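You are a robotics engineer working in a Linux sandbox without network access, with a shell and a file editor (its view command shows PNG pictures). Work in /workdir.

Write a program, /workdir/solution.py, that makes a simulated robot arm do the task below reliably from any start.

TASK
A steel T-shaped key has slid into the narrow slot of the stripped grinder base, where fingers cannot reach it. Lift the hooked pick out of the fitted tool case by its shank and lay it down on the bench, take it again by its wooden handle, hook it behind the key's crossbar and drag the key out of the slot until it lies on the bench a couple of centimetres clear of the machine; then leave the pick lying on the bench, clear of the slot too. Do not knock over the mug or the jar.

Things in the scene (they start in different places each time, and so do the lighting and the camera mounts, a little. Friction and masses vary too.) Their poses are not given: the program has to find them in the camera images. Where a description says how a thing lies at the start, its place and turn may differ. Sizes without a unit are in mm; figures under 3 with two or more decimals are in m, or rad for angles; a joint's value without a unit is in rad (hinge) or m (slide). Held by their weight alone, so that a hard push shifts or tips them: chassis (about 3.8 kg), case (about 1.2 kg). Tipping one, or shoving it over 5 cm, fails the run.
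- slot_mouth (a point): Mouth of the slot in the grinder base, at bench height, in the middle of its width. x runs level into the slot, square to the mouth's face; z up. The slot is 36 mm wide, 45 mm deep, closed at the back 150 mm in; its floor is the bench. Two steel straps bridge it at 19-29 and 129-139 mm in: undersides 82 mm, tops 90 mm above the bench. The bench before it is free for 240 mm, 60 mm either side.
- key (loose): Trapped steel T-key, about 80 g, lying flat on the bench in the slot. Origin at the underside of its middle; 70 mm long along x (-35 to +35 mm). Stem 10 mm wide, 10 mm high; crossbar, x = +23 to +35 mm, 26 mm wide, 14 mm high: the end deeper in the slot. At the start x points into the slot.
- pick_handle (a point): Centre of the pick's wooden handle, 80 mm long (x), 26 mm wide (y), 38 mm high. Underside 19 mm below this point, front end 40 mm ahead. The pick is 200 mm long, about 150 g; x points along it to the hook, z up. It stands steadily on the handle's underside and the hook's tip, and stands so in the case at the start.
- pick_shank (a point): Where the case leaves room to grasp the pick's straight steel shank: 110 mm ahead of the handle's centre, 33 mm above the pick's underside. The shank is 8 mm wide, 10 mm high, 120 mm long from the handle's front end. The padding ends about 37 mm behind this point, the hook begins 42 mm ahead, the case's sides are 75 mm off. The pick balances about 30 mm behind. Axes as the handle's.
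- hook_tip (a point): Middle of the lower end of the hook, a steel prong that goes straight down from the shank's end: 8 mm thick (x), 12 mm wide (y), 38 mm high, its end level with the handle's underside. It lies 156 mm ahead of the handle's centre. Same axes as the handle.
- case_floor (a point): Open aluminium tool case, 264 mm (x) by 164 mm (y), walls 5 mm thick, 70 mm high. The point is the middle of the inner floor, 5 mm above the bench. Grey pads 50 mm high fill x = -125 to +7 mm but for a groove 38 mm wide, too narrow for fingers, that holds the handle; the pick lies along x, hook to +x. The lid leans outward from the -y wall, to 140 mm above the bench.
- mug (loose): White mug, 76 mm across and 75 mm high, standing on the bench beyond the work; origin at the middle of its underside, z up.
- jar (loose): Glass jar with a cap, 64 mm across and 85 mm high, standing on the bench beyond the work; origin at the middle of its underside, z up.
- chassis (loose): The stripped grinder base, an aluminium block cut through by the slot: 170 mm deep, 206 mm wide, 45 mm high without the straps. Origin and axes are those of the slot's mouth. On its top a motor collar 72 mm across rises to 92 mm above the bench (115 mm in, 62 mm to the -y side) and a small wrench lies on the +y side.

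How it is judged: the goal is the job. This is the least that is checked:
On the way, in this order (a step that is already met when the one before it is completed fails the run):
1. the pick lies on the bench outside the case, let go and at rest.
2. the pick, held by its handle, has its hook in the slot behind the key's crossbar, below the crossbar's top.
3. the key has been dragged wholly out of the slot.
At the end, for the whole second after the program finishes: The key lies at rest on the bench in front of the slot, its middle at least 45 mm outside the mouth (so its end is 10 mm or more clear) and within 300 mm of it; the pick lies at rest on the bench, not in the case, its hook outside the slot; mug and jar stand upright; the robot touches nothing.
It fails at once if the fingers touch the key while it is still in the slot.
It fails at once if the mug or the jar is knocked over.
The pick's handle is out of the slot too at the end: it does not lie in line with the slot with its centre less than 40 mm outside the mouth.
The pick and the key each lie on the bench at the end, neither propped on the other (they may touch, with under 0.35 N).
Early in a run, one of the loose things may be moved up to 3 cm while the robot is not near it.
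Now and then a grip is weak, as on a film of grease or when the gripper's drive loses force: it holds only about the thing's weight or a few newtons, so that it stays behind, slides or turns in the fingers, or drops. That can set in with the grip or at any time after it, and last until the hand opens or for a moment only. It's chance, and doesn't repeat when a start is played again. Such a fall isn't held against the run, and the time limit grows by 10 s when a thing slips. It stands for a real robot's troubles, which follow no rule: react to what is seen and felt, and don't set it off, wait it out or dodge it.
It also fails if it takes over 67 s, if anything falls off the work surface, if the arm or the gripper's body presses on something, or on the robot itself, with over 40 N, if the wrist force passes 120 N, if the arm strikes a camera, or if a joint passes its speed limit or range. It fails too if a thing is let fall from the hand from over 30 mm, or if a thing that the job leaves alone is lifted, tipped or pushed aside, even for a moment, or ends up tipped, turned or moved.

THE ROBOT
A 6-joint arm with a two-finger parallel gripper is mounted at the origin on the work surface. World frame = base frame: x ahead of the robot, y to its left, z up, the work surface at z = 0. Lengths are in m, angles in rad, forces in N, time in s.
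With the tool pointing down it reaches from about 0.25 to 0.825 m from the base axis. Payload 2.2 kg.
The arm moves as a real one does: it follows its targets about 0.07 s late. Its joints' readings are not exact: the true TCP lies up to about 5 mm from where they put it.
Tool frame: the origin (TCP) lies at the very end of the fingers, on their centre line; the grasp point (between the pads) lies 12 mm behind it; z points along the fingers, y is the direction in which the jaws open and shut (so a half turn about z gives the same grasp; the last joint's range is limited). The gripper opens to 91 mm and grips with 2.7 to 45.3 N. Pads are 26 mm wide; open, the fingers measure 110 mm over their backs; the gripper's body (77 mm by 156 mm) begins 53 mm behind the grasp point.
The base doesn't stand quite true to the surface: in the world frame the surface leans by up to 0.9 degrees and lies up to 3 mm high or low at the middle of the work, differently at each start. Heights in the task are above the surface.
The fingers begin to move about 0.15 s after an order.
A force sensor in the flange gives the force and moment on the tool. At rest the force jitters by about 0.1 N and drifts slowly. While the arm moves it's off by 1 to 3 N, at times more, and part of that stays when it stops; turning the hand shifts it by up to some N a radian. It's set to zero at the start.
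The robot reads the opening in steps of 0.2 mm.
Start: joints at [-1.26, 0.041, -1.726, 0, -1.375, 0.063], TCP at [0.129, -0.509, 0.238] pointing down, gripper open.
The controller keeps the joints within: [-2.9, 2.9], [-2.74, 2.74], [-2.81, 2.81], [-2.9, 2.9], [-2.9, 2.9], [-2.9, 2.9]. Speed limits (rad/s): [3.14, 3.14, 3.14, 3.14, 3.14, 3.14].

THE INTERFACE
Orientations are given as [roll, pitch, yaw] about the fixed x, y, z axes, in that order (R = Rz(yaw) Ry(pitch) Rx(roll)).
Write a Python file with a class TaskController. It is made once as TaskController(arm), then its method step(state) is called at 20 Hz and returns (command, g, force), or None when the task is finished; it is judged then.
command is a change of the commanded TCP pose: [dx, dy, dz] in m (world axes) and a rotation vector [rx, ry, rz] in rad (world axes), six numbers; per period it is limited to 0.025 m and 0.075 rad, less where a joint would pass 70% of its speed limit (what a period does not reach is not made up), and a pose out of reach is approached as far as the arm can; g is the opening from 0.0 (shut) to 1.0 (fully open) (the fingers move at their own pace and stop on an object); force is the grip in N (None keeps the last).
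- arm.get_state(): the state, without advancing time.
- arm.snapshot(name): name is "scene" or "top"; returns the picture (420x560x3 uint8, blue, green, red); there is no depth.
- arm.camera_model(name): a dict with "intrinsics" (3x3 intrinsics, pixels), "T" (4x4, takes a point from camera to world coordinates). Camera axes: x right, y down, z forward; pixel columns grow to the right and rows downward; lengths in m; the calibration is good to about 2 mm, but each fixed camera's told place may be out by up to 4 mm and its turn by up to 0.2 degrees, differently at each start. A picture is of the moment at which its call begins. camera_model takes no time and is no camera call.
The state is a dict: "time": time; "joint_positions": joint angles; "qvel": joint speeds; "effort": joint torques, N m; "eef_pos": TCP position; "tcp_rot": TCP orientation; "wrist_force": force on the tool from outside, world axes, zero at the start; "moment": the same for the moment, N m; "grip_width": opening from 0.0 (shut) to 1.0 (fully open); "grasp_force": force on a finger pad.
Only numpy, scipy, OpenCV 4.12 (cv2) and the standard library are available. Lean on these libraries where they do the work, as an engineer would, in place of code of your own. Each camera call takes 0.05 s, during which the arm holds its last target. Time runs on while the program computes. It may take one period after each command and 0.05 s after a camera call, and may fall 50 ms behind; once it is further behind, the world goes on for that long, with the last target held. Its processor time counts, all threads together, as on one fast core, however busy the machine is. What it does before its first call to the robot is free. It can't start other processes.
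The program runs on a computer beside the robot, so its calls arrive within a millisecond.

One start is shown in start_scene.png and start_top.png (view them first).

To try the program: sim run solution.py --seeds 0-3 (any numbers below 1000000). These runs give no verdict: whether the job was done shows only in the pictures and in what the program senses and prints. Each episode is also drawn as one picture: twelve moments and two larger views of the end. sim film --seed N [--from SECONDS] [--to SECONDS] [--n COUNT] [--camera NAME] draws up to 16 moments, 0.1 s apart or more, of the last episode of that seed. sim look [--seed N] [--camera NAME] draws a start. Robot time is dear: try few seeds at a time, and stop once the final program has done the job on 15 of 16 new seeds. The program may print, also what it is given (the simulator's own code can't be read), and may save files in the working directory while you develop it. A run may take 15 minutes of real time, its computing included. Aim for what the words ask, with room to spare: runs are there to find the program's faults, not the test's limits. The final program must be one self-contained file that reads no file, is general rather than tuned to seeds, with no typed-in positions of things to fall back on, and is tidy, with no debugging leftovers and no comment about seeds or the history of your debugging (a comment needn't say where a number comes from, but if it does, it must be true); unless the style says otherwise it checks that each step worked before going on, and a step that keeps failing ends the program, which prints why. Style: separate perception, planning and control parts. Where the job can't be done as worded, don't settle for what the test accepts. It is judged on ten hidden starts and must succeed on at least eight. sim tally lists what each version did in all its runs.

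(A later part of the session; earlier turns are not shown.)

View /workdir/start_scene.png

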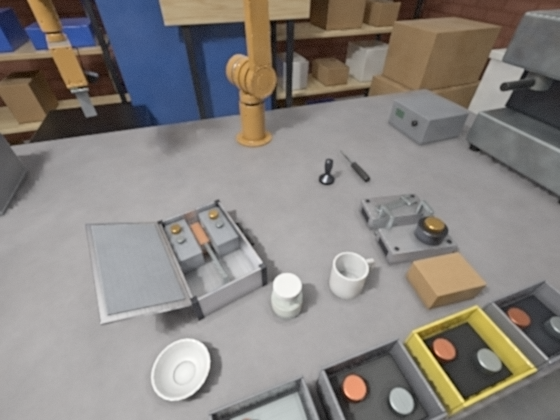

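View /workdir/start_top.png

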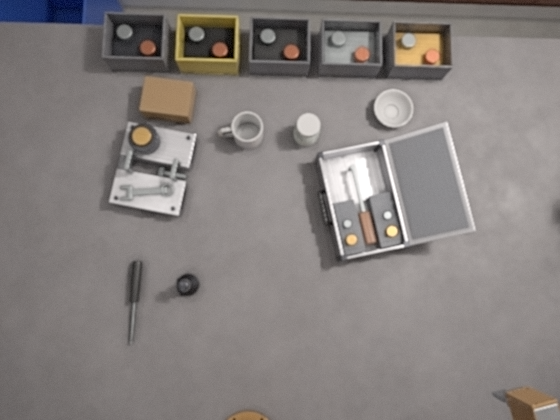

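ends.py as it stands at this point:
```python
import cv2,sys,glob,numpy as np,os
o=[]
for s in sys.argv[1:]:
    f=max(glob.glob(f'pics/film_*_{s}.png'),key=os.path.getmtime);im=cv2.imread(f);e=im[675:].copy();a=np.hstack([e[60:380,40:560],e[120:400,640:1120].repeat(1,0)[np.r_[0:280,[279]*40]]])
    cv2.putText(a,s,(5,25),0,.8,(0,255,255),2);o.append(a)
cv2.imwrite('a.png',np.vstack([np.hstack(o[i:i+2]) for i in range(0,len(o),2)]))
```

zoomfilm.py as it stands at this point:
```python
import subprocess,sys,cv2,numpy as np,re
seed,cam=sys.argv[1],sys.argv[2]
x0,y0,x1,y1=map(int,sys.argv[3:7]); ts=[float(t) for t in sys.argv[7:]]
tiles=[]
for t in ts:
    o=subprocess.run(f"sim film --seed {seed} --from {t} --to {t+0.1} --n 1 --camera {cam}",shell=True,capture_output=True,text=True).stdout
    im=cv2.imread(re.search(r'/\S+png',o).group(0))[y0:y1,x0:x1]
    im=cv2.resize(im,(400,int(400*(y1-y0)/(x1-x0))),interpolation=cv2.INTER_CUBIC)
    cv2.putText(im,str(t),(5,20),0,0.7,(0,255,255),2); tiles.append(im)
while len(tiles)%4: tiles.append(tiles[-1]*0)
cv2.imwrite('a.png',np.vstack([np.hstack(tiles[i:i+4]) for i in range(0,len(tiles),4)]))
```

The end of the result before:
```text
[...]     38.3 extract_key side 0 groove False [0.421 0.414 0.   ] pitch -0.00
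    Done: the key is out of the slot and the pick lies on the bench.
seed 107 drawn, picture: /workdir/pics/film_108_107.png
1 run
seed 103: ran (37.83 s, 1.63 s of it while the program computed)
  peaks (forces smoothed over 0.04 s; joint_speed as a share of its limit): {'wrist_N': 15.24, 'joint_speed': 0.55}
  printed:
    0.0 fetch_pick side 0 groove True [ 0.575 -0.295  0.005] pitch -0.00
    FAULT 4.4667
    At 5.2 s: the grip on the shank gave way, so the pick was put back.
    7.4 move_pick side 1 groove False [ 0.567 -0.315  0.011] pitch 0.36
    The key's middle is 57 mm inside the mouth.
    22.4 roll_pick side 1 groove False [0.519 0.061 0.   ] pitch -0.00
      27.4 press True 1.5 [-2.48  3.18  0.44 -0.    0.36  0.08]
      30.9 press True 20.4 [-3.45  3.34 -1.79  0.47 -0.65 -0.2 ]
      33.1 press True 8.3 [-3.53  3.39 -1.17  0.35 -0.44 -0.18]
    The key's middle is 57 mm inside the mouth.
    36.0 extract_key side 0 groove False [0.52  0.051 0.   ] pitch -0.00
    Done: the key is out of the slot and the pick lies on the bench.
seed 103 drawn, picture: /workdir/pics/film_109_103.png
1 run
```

```bash
cd /workdir && awk 'length>100{print FILENAME": "FNR}' solution.py; python3 -m pyflakes solution.py 2>&1 | head; grep -n -i -E "seed|debug|pickle|open\(" solution.py; diff v9.py solution.py | head -220; sim run solution.py --seeds 200-207
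```

```text
76c76
<     return np.linalg.norm(delta[:3]) < 30 * MM and np.linalg.norm(delta[3:]) < 0.3
---
>     return np.linalg.norm(delta[:3]) < 40 * MM and np.linalg.norm(delta[3:]) < 0.3
440a441,444
> # How the handle tips when it rests on the case's pads and the hook on the case's floor.
> PROPPED = pose(-7 * MM, 0, 12 * MM, pitch=0.37)
> 
> 
463a468,470
>             if base:
>                 well = Solid(scene.case, (7, 127), (-77, 77), (0, 140))
>                 poses[clearance([well], transform(poses, -HANDLE[None] * [1, 1, 0])) < 0] @= PROPPED
519a527
> RIGHTING_REACH = 0.365, 0.665    # from the base: where the arm can lean the hand far over
553,561c561,565
< def choose_site(scene, points=SITE_POINTS, nearest=0.32):
<     """A roomy place to lay the pick: close to the slot's lane, but out of the key's way."""
<     x, y, yaw = np.meshgrid(np.arange(-280, 100, 20) * MM, np.arange(-100, 320, 20) * MM,
<                             [0, 0.25, -0.25, 0.5, -0.5, -0.9, -1.4])
<     sites = scene.slot @ flat_poses(x, y, yaw)
<     ends = np.array([[0, 0, 0], HANDLE])
<     at = transform(sites, ends)
<     cost = np.linalg.norm(at - transform(scene.slot @ pose(-KEY_GAP), ends), axis=-1).sum(axis=-1)
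<     cost += 0.25 * np.abs(yaw.ravel())
---
> def choose_site(scene, points=SITE_POINTS, hook_reach=(0, np.inf)):
>     """A roomy place to lay the pick: close to the slot's lane, but out of the key's way.
> 
>     Places past the chassis are the last resort.
>     """
563,570c567,585
<     usable = ((at[..., 0] > nearest) & (np.linalg.norm(at, axis=-1) < 0.72)).all(axis=-1)
<     usable &= clearance(solids, at) > 25 * MM
<     sites = sites[usable][np.argsort(cost[usable])]
<     for margin in 30 * MM, 18 * MM, 10 * MM:
<         for batch in np.array_split(sites, len(sites) // 40 + 1):
<             free = clearance(solids, transform(batch, points)) > margin
<             if free.any():
<                 return batch[np.argmax(free)]
---
>     ends = np.array([[0, 0, 0], HANDLE])
>     in_lane = transform(scene.slot @ pose(-KEY_GAP), ends)
>     for span, margins in ((-280, 100), (30, 18, 10)), ((100, 400), (18,)):
>         x, y, yaw = np.meshgrid(np.arange(*span, 20) * MM, np.arange(-100, 320, 20) * MM,
>                                 [0, 0.25, -0.25, 0.5, -0.5, -0.9, -1.4])
>         sites = scene.slot @ flat_poses(x, y, yaw)
>         at = transform(sites, ends)
>         cost = np.linalg.norm(at - in_lane, axis=-1).sum(axis=-1) + 0.25 * np.abs(yaw.ravel())
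>         reach = np.linalg.norm(at, axis=-1)
>         usable = ((at[..., 0] > 0.32) & (at[..., 1] < 0.46) & (reach < 0.72)).all(axis=-1)
>         usable &= (hook_reach[0] < reach[:, 0]) & (reach[:, 0] < hook_reach[1])
>         usable &= clearance(solids, at) > 25 * MM
>         sites = sites[usable][np.argsort(cost[usable])]
>         for margin in margins:
>             for first in range(0, len(sites), 40):
>                 batch = sites[first:first + 40]
>                 free = clearance(solids, transform(batch, points)) > margin * MM
>                 if free.any():
>                     return batch[np.argmax(free)]
613c628,637
<     return choose_site(scene, np.vstack([SITE_POINTS, righting_points(pick, -1)]), nearest=0.38)
---
>     points = np.vstack([SITE_POINTS, righting_points(pick, -1)])
>     return choose_site(scene, points, np.add(RIGHTING_REACH, [15 * MM, -15 * MM]))
> 
> 
> def choose_rescue_site(scene, pick):
>     """A site with room to roll the pick upright if there is such a one, else any site."""
>     try:
>         return choose_righting_site(scene, pick)
>     except StepFailed:
>         return choose_site(scene)
621c645,646
<         if (reach > 0.365 and outward * pick.pose[:2, 1] @ pick.pose[:2, 3] > -0.35 * reach
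---
>         if (RIGHTING_REACH[0] < reach < RIGHTING_REACH[1]
>                 and outward * pick.pose[:2, 1] @ pick.pose[:2, 3] > -0.35 * reach
715c740
< MAX_ROUNDS, MAX_FAILURES = 10, 5
---
> MAX_ROUNDS, MAX_FAILURES = 12, 6
913c938
<             site = choose_righting_site(scene, pick) if to_roll else choose_site(scene)
---
>             site = choose_rescue_site(scene, pick) if to_roll else choose_site(scene)
1018,1019c1043
<             yield from m.move(raised(grasp, m.target[2, 3] - grasp[2, 3]), speed=0.2)
<             yield from m.move(grasp, speed=0.08, stop=lambda: m.jolt[2] > 8)
---
>             yield from self.put_back(grasp)
1022a1047,1064
>     def put_back(self, grasp):
>         """Lower the pick into its groove, trying to either side if its handle lands on a pad."""
>         m = self.motion
>         height, pads = m.target[2, 3] - grasp[2, 3], CASE_PADS - CASE_FLOOR
>         for aside in (0, 6 * MM, -6 * MM) if height > pads - 10 * MM else ():
>             seat = grasp @ pose(y=aside)
>             yield from m.move(raised(seat, height), speed=0.2)
>             height = pads + 6 * MM
>             yield from m.move(raised(seat, height), speed=0.1)
>             rest = yield from m.steady_wrench()
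>             if not (yield from m.move(raised(seat, pads - 16 * MM), speed=0.04,
>                                       stop=lambda: np.hypot(*(m.wrench - rest)[3:5]) > 0.17)):
>                 grasp = seat
>                 break
>             yield from m.move(raised(seat, height), speed=0.1)
>         yield from m.move(raised(grasp, m.target[2, 3] - grasp[2, 3]), speed=0.2)
>         yield from m.move(grasp, speed=0.08, stop=lambda: m.jolt[2] > 8)
> 
1047a1090
>         grasp[2, 3] = min(grasp[2, 3], CASE_PADS + 6 * MM)
1075a1119,1120
>             # A shallow pinch, so that the shank will not rest on a finger after the roll.
>             yield from m.move(m.target @ pose(z=-1.5 * MM))
1082c1127,1128
<         # One finger is now under the shank: slide it out before the hand rises.
---
>         # One finger is now under the shank: sink it to the bench and slide it out.
>         yield from m.press_down(20 * MM, 3.0, speed=0.018)
1084c1130
<         yield from m.move(raised(displaced(m.target, 40 * MM * away), 5 * MM), speed=0.1)
---
>         yield from m.move(raised(displaced(m.target, 40 * MM * away), 3 * MM), speed=0.1)
seed 200: ran (29.92 s, 1.32 s of it while the program computed)
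  peaks (forces smoothed over 0.04 s; joint_speed as a share of its limit): {'wrist_N': 16.43, 'joint_speed': 0.42}
  printed:
    The key's middle is 52 mm inside the mouth.
    The key's middle is 58 mm outside the mouth.
    Done: the key is out of the slot and the pick lies on the bench.
seed 201: ran (29.97 s, 1.27 s of it while the program computed)
  peaks (forces smoothed over 0.04 s; joint_speed as a share of its limit): {'wrist_N': 10.7, 'joint_speed': 0.39}
  printed:
    The key's middle is 54 mm inside the mouth.
    The key's middle is 63 mm outside the mouth.
    Done: the key is out of the slot and the pick lies on the bench.
seed 202: ran (30.56 s, 1.36 s of it while the program computed)
  peaks (forces smoothed over 0.04 s; joint_speed as a share of its limit): {'wrist_N': 11.42, 'joint_speed': 0.43}
  printed:
    The key's middle is 49 mm inside the mouth.
    The key's middle is 59 mm outside the mouth.
    Done: the key is out of the slot and the pick lies on the bench.
seed 203: ran (30.75 s, 1.4 s of it while the program computed)
  peaks (forces smoothed over 0.04 s; joint_speed as a share of its limit): {'wrist_N': 9.49, 'joint_speed': 0.35}
  printed:
    The key's middle is 48 mm inside the mouth.
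    The key's middle is 61 mm outside the mouth.
    Done: the key is out of the slot and the pick lies on the bench.
seed 204: ran (29.17 s, 1.22 s of it while the program computed)
  peaks (forces smoothed over 0.04 s; joint_speed as a share of its limit): {'wrist_N': 12.51, 'joint_speed': 0.39}
  printed:
    The key's middle is 43 mm inside the mouth.
    The key's middle is 59 mm outside the mouth.
    Done: the key is out of the slot and the pick lies on the bench.
seed 205: ran (29.45 s, 1.25 s of it while the program computed)
  peaks (forces smoothed over 0.04 s; joint_speed as a share of its limit): {'wrist_N': 13.06, 'joint_speed': 0.44}
  printed:
    The key's middle is 50 mm inside the mouth.
    The key's middle is 61 mm outside the mouth.
    Done: the key is out of the slot and the pick lies on the bench.
seed 206: ran (38.43 s, 1.77 s of it while the program computed)
  peaks (forces smoothed over 0.04 s; joint_speed as a share of its limit): {'wrist_N': 12.51, 'joint_speed': 0.41}
  printed:
    The key's middle is 58 mm inside the mouth.
    At 17.7 s: the grip on the handle gave way.
    The key's middle is 58 mm inside the mouth.
    The key's middle is 64 mm outside the mouth.
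    Done: the key is out of the slot and the pick lies on the bench.
seed 207: ran (38.58 s, 1.78 s of it while the program computed)
  peaks (forces smoothed over 0.04 s; joint_speed as a share of its limit): {'wrist_N': 10.63, 'joint_speed': 0.34}
  printed:
    The key's middle is 58 mm inside the mouth.
    At 16.4 s: the pick slipped out of the fingers.
    The key's middle is 58 mm inside the mouth.
    The key's middle is 61 mm outside the mouth.
    Done: the key is out of the slot and the pick lies on the bench.
seed 200 drawn, picture: /workdir/pics/film_117_200.png
seed 201 drawn, picture: /workdir/pics/film_117_201.png
seed 202 drawn, picture: /workdir/pics/film_117_202.png
seed 203 drawn, picture: /workdir/pics/film_117_203.png
seed 204 drawn, picture: /workdir/pics/film_117_204.png
seed 205 drawn, picture: /workdir/pics/film_117_205.png
seed 206 drawn, picture: /workdir/pics/film_117_206.png
seed 207 drawn, picture: /workdir/pics/film_117_207.png
8 run
```

```bash
cd /workdir && python3 ends.py 200 201 202 203 204 205 206 207 && cp a.png e1.png; sim run solution.py --seeds 208-215; python3 ends.py 208 209 210 211 212 213 214 215; sim tally | tail -3
```

View /workdir/e1.png

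View /workdir/a.png

```text
seed 208: ran (36.66 s, 1.71 s of it while the program computed)
  peaks (forces smoothed over 0.04 s; joint_speed as a share of its limit): {'wrist_N': 15.9, 'joint_speed': 0.42}
  printed:
    At 4.3 s: the grip on the shank gave way, so the pick was put back.
    The key's middle is 59 mm inside the mouth.
    The key's middle is 63 mm outside the mouth.
    Done: the key is out of the slot and the pick lies on the bench.
seed 209: ran (30.34 s, 1.24 s of it while the program computed)
  peaks (forces smoothed over 0.04 s; joint_speed as a share of its limit): {'wrist_N': 12.12, 'joint_speed': 0.44}
  printed:
    The key's middle is 43 mm inside the mouth.
    The key's middle is 62 mm outside the mouth.
    Done: the key is out of the slot and the pick lies on the bench.
seed 210: ran (31.03 s, 1.33 s of it while the program computed)
  peaks (forces smoothed over 0.04 s; joint_speed as a share of its limit): {'wrist_N': 15.28, 'joint_speed': 0.39}
  printed:
    The key's middle is 42 mm inside the mouth.
    The key's middle is 61 mm outside the mouth.
    Done: the key is out of the slot and the pick lies on the bench.
seed 211: ran (30.53 s, 1.33 s of it while the program computed)
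  peaks (forces smoothed over 0.04 s; joint_speed as a share of its limit): {'wrist_N': 10.2, 'joint_speed': 0.41}
  printed:
    The key's middle is 47 mm inside the mouth.
    The key's middle is 61 mm outside the mouth.
    Done: the key is out of the slot and the pick lies on the bench.
seed 212: ran (46.61 s, 1.91 s of it while the program computed)
  peaks (forces smoothed over 0.04 s; joint_speed as a share of its limit): {'wrist_N': 19.07, 'joint_speed': 0.28}
  printed:
    The key's middle is 46 mm inside the mouth.
    At 23.8 s: the hook does not feel the bench: the pick is loose in the fingers.
    The key's middle is 46 mm inside the mouth.
    The key's middle is 58 mm outside the mouth.
    Done: the key is out of the slot and the pick lies on the bench.
seed 213: stopped at 67.00 s: out of time (67.0 s, 2.6 s of it while the program computed)
  peaks (forces smoothed over 0.04 s; joint_speed as a share of its limit): {'wrist_N': 14.1, 'joint_speed': 0.42}
  printed:
    The key's middle is 49 mm inside the mouth.
    At 22.2 s: the hook does not feel the bench: the pick is loose in the fingers.
    The key's middle is 49 mm inside the mouth.
    At 36.2 s: the hook does not feel the bench: the pick is loose in the fingers.
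    The key's middle is 49 mm inside the mouth.
    At 50.4 s: the hook does not feel the bench: the pick is loose in the fingers.
    The key's middle is 49 mm inside the mouth.
    At 64.6 s: the hook does not feel the bench: the pick is loose in the fingers.
    The key's middle is 49 mm inside the mouth.
seed 214: ran (30.54 s, 1.34 s of it while the program computed)
  peaks (forces smoothed over 0.04 s; joint_speed as a share of its limit): {'wrist_N': 15.53, 'joint_speed': 0.34}
  printed:
    The key's middle is 49 mm inside the mouth.
    The key's middle is 63 mm outside the mouth.
    Done: the key is out of the slot and the pick lies on the bench.
seed 215: ran (31.57 s, 1.32 s of it while the program computed)
  peaks (forces smoothed over 0.04 s; joint_speed as a share of its limit): {'wrist_N': 13.74, 'joint_speed': 0.35}
  printed:
    The key's middle is 51 mm inside the mouth.
    The key's middle is 59 mm outside the mouth.
    Done: the key is out of the slot and the pick lies on the bench.
seed 208 drawn, picture: /workdir/pics/film_125_208.png
seed 209 drawn, picture: /workdir/pics/film_125_209.png
seed 210 drawn, picture: /workdir/pics/film_125_210.png
seed 211 drawn, picture: /workdir/pics/film_125_211.png
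seed 212 drawn, picture: /workdir/pics/film_125_212.png
seed 213 drawn, picture: /workdir/pics/film_125_213.png
seed 214 drawn, picture: /workdir/pics/film_125_214.png
seed 215 drawn, picture: /workdir/pics/film_125_215.png
8 run
version 22, devf.py: 1 runs, on seeds 107; peak wrist force 12 N, highest fall 1 mm, largest shift of a thing to be left alone 0 mm
version 23, devf.py: 1 runs, on seeds 103; peak wrist force 15 N, highest fall 2 mm, largest shift of a thing to be left alone 0 mm
version 24, solution.py as it stands: 16 runs, on seeds 200-215; peak wrist force 19 N, highest fall 1 mm, largest shift of a thing to be left alone 0 mm
```

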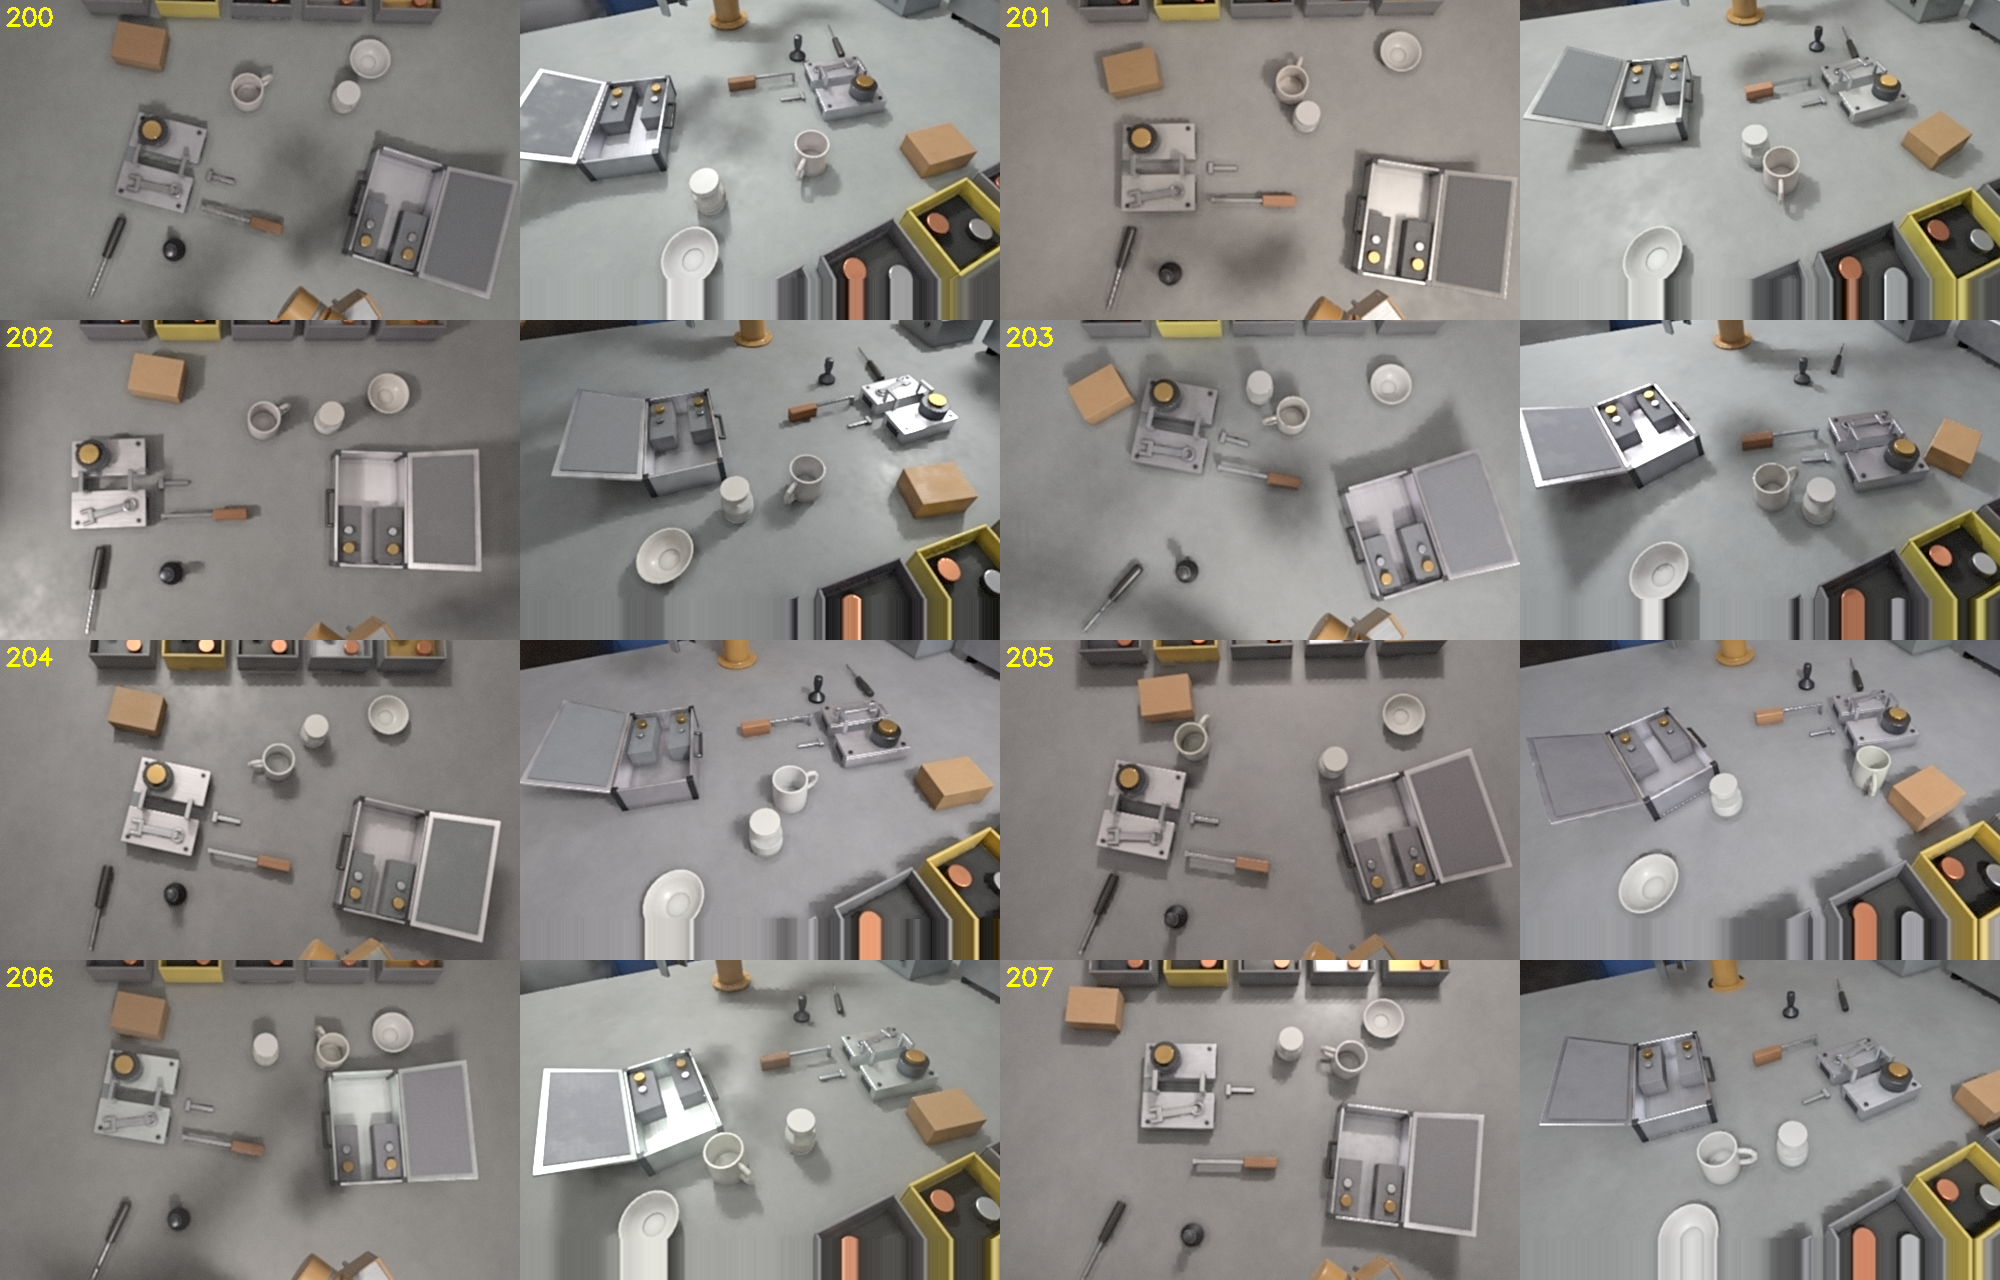

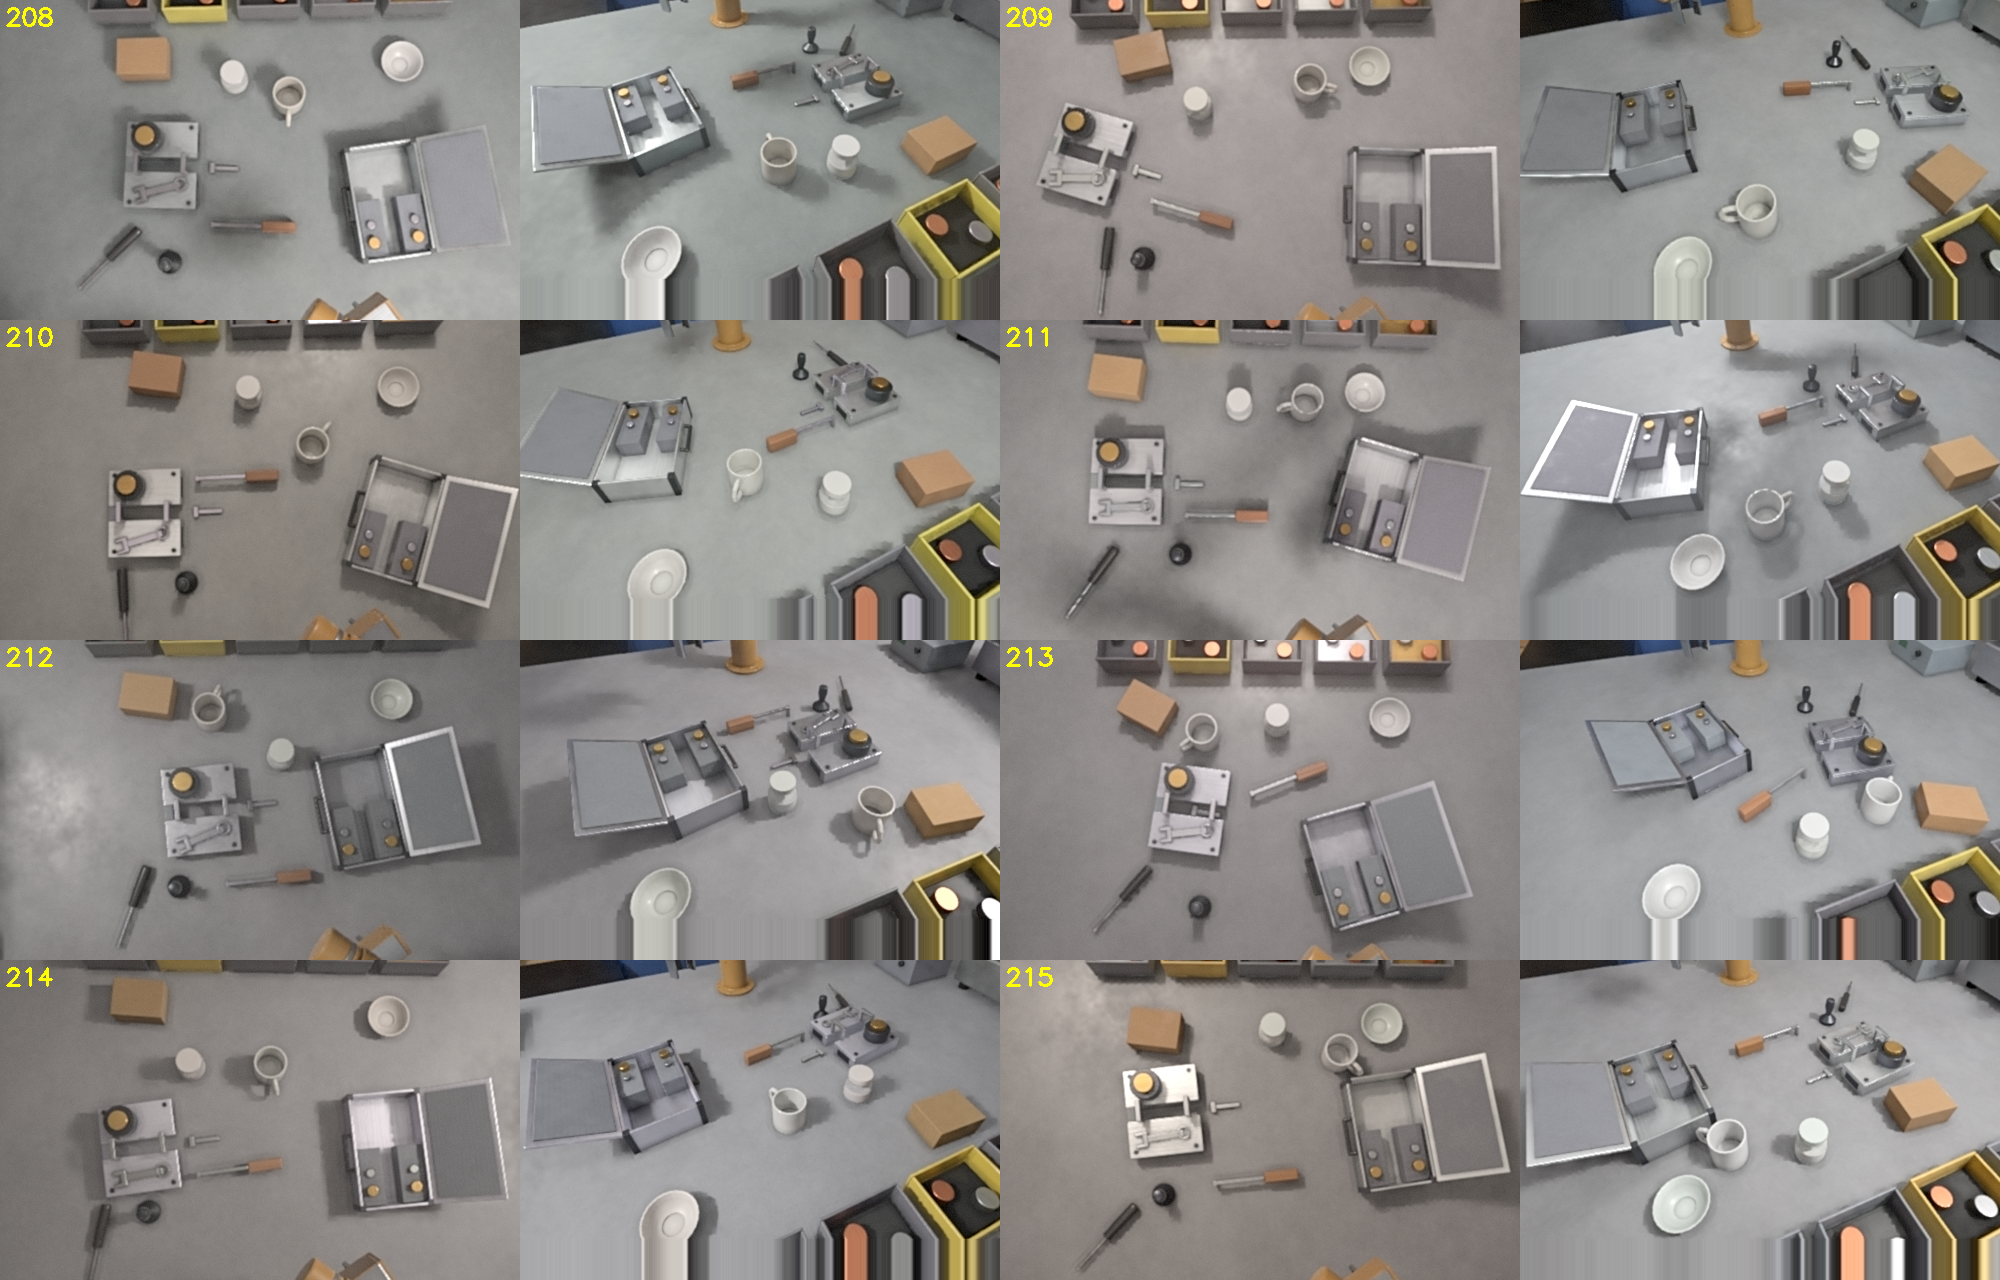

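```bash
cd /workdir && python3 zoomfilm.py 213 scene 200 120 400 270 15 16.5 17.5 18.5 19.5 20.5 21.5 22.2; cp a.png b.png;  python3 zoomfilm.py 212 scene 200 120 400 270 17 18.5 20 21.5 33 35 37 39; python3 -c "
import cv2,numpy as np
cv2.imwrite('a.png',np.vstack([cv2.imread('b.png'),cv2.imread('a.png')]))"; sim tally | cut -c1-170 | tail -16
```

View /workdir/a.png

```text
versions 1-12: 97 runs
version 13, devf.py: 1 runs, on seeds 107; peak wrist force 11 N, highest fall 6 mm, largest shift of a thing to be left alone 0 mm
version 14, devf.py: 1 runs, on seeds 101; peak wrist force 10 N, highest fall 1 mm, largest shift of a thing to be left alone 0 mm
version 15, devf.py: 1 runs, on seeds 4; peak wrist force 39 N, highest fall 0 mm, largest shift of a thing to be left alone 0 mm
version 16, devf.py: 1 runs, on seeds 4; peak wrist force 15 N, highest fall 19 mm, largest shift of a thing to be left alone 0 mm
version 17, devf.py: 2 runs, on seeds 4,9; peak wrist force 12 N, highest fall 1 mm, largest shift of a thing to be left alone 0 mm
version 18, devf.py: 1 runs, on seeds 7; peak wrist force 12 N, highest fall 0 mm, largest shift of a thing to be left alone 0 mm
version 19, devf.py: 1 runs, on seeds 4; peak wrist force 12 N, highest fall 0 mm, largest shift of a thing to be left alone 0 mm
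version 20, devf.py: 1 runs, on seeds 107; peak wrist force 29 N, highest fall 19 mm, largest shift of a thing to be left alone 0 mm
version 21, devf.py: 1 runs, on seeds 107; peak wrist force 15 N, highest fall 1 mm, largest shift of a thing to be left alone 0 mm
version 22, devf.py: 1 runs, on seeds 107; peak wrist force 12 N, highest fall 1 mm, largest shift of a thing to be left alone 0 mm
version 23, devf.py: 1 runs, on seeds 103; peak wrist force 15 N, highest fall 2 mm, largest shift of a thing to be left alone 0 mm
version 24, solution.py as it stands: 16 runs, on seeds 200-215; peak wrist force 19 N, highest fall 1 mm, largest shift of a thing to be left alone 0 mm
```

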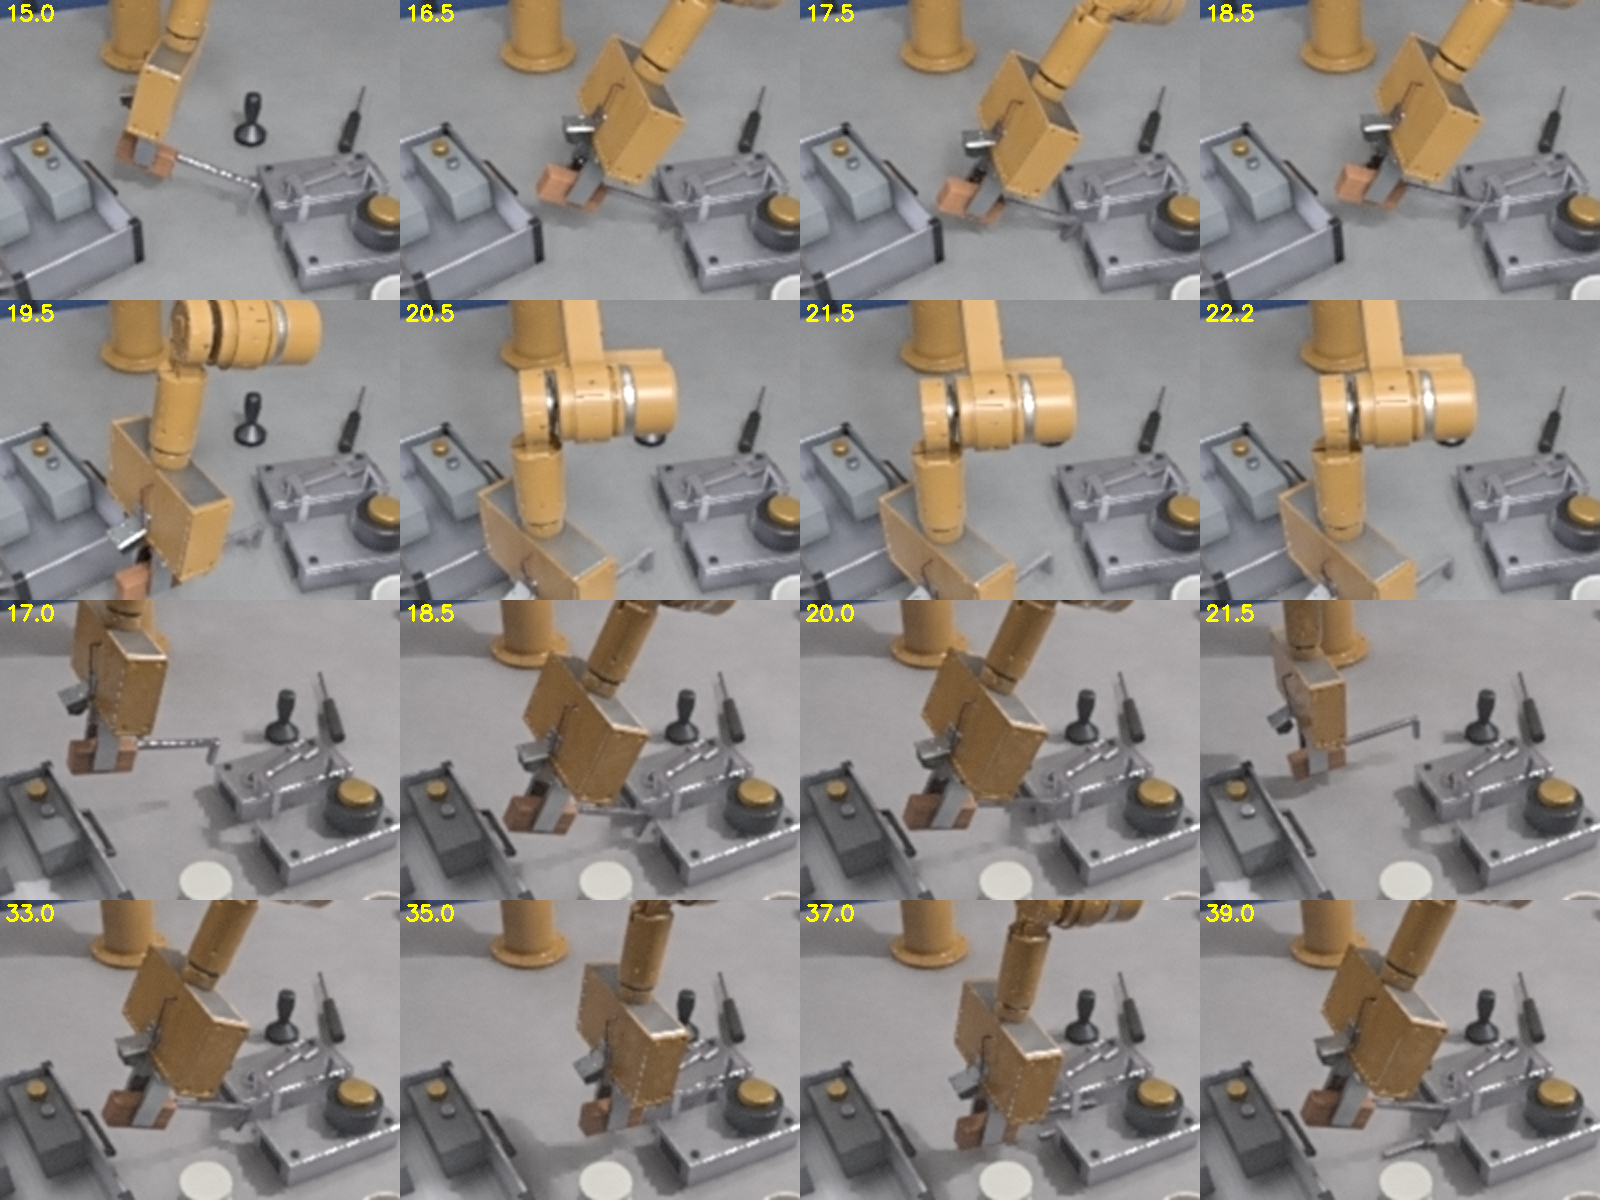

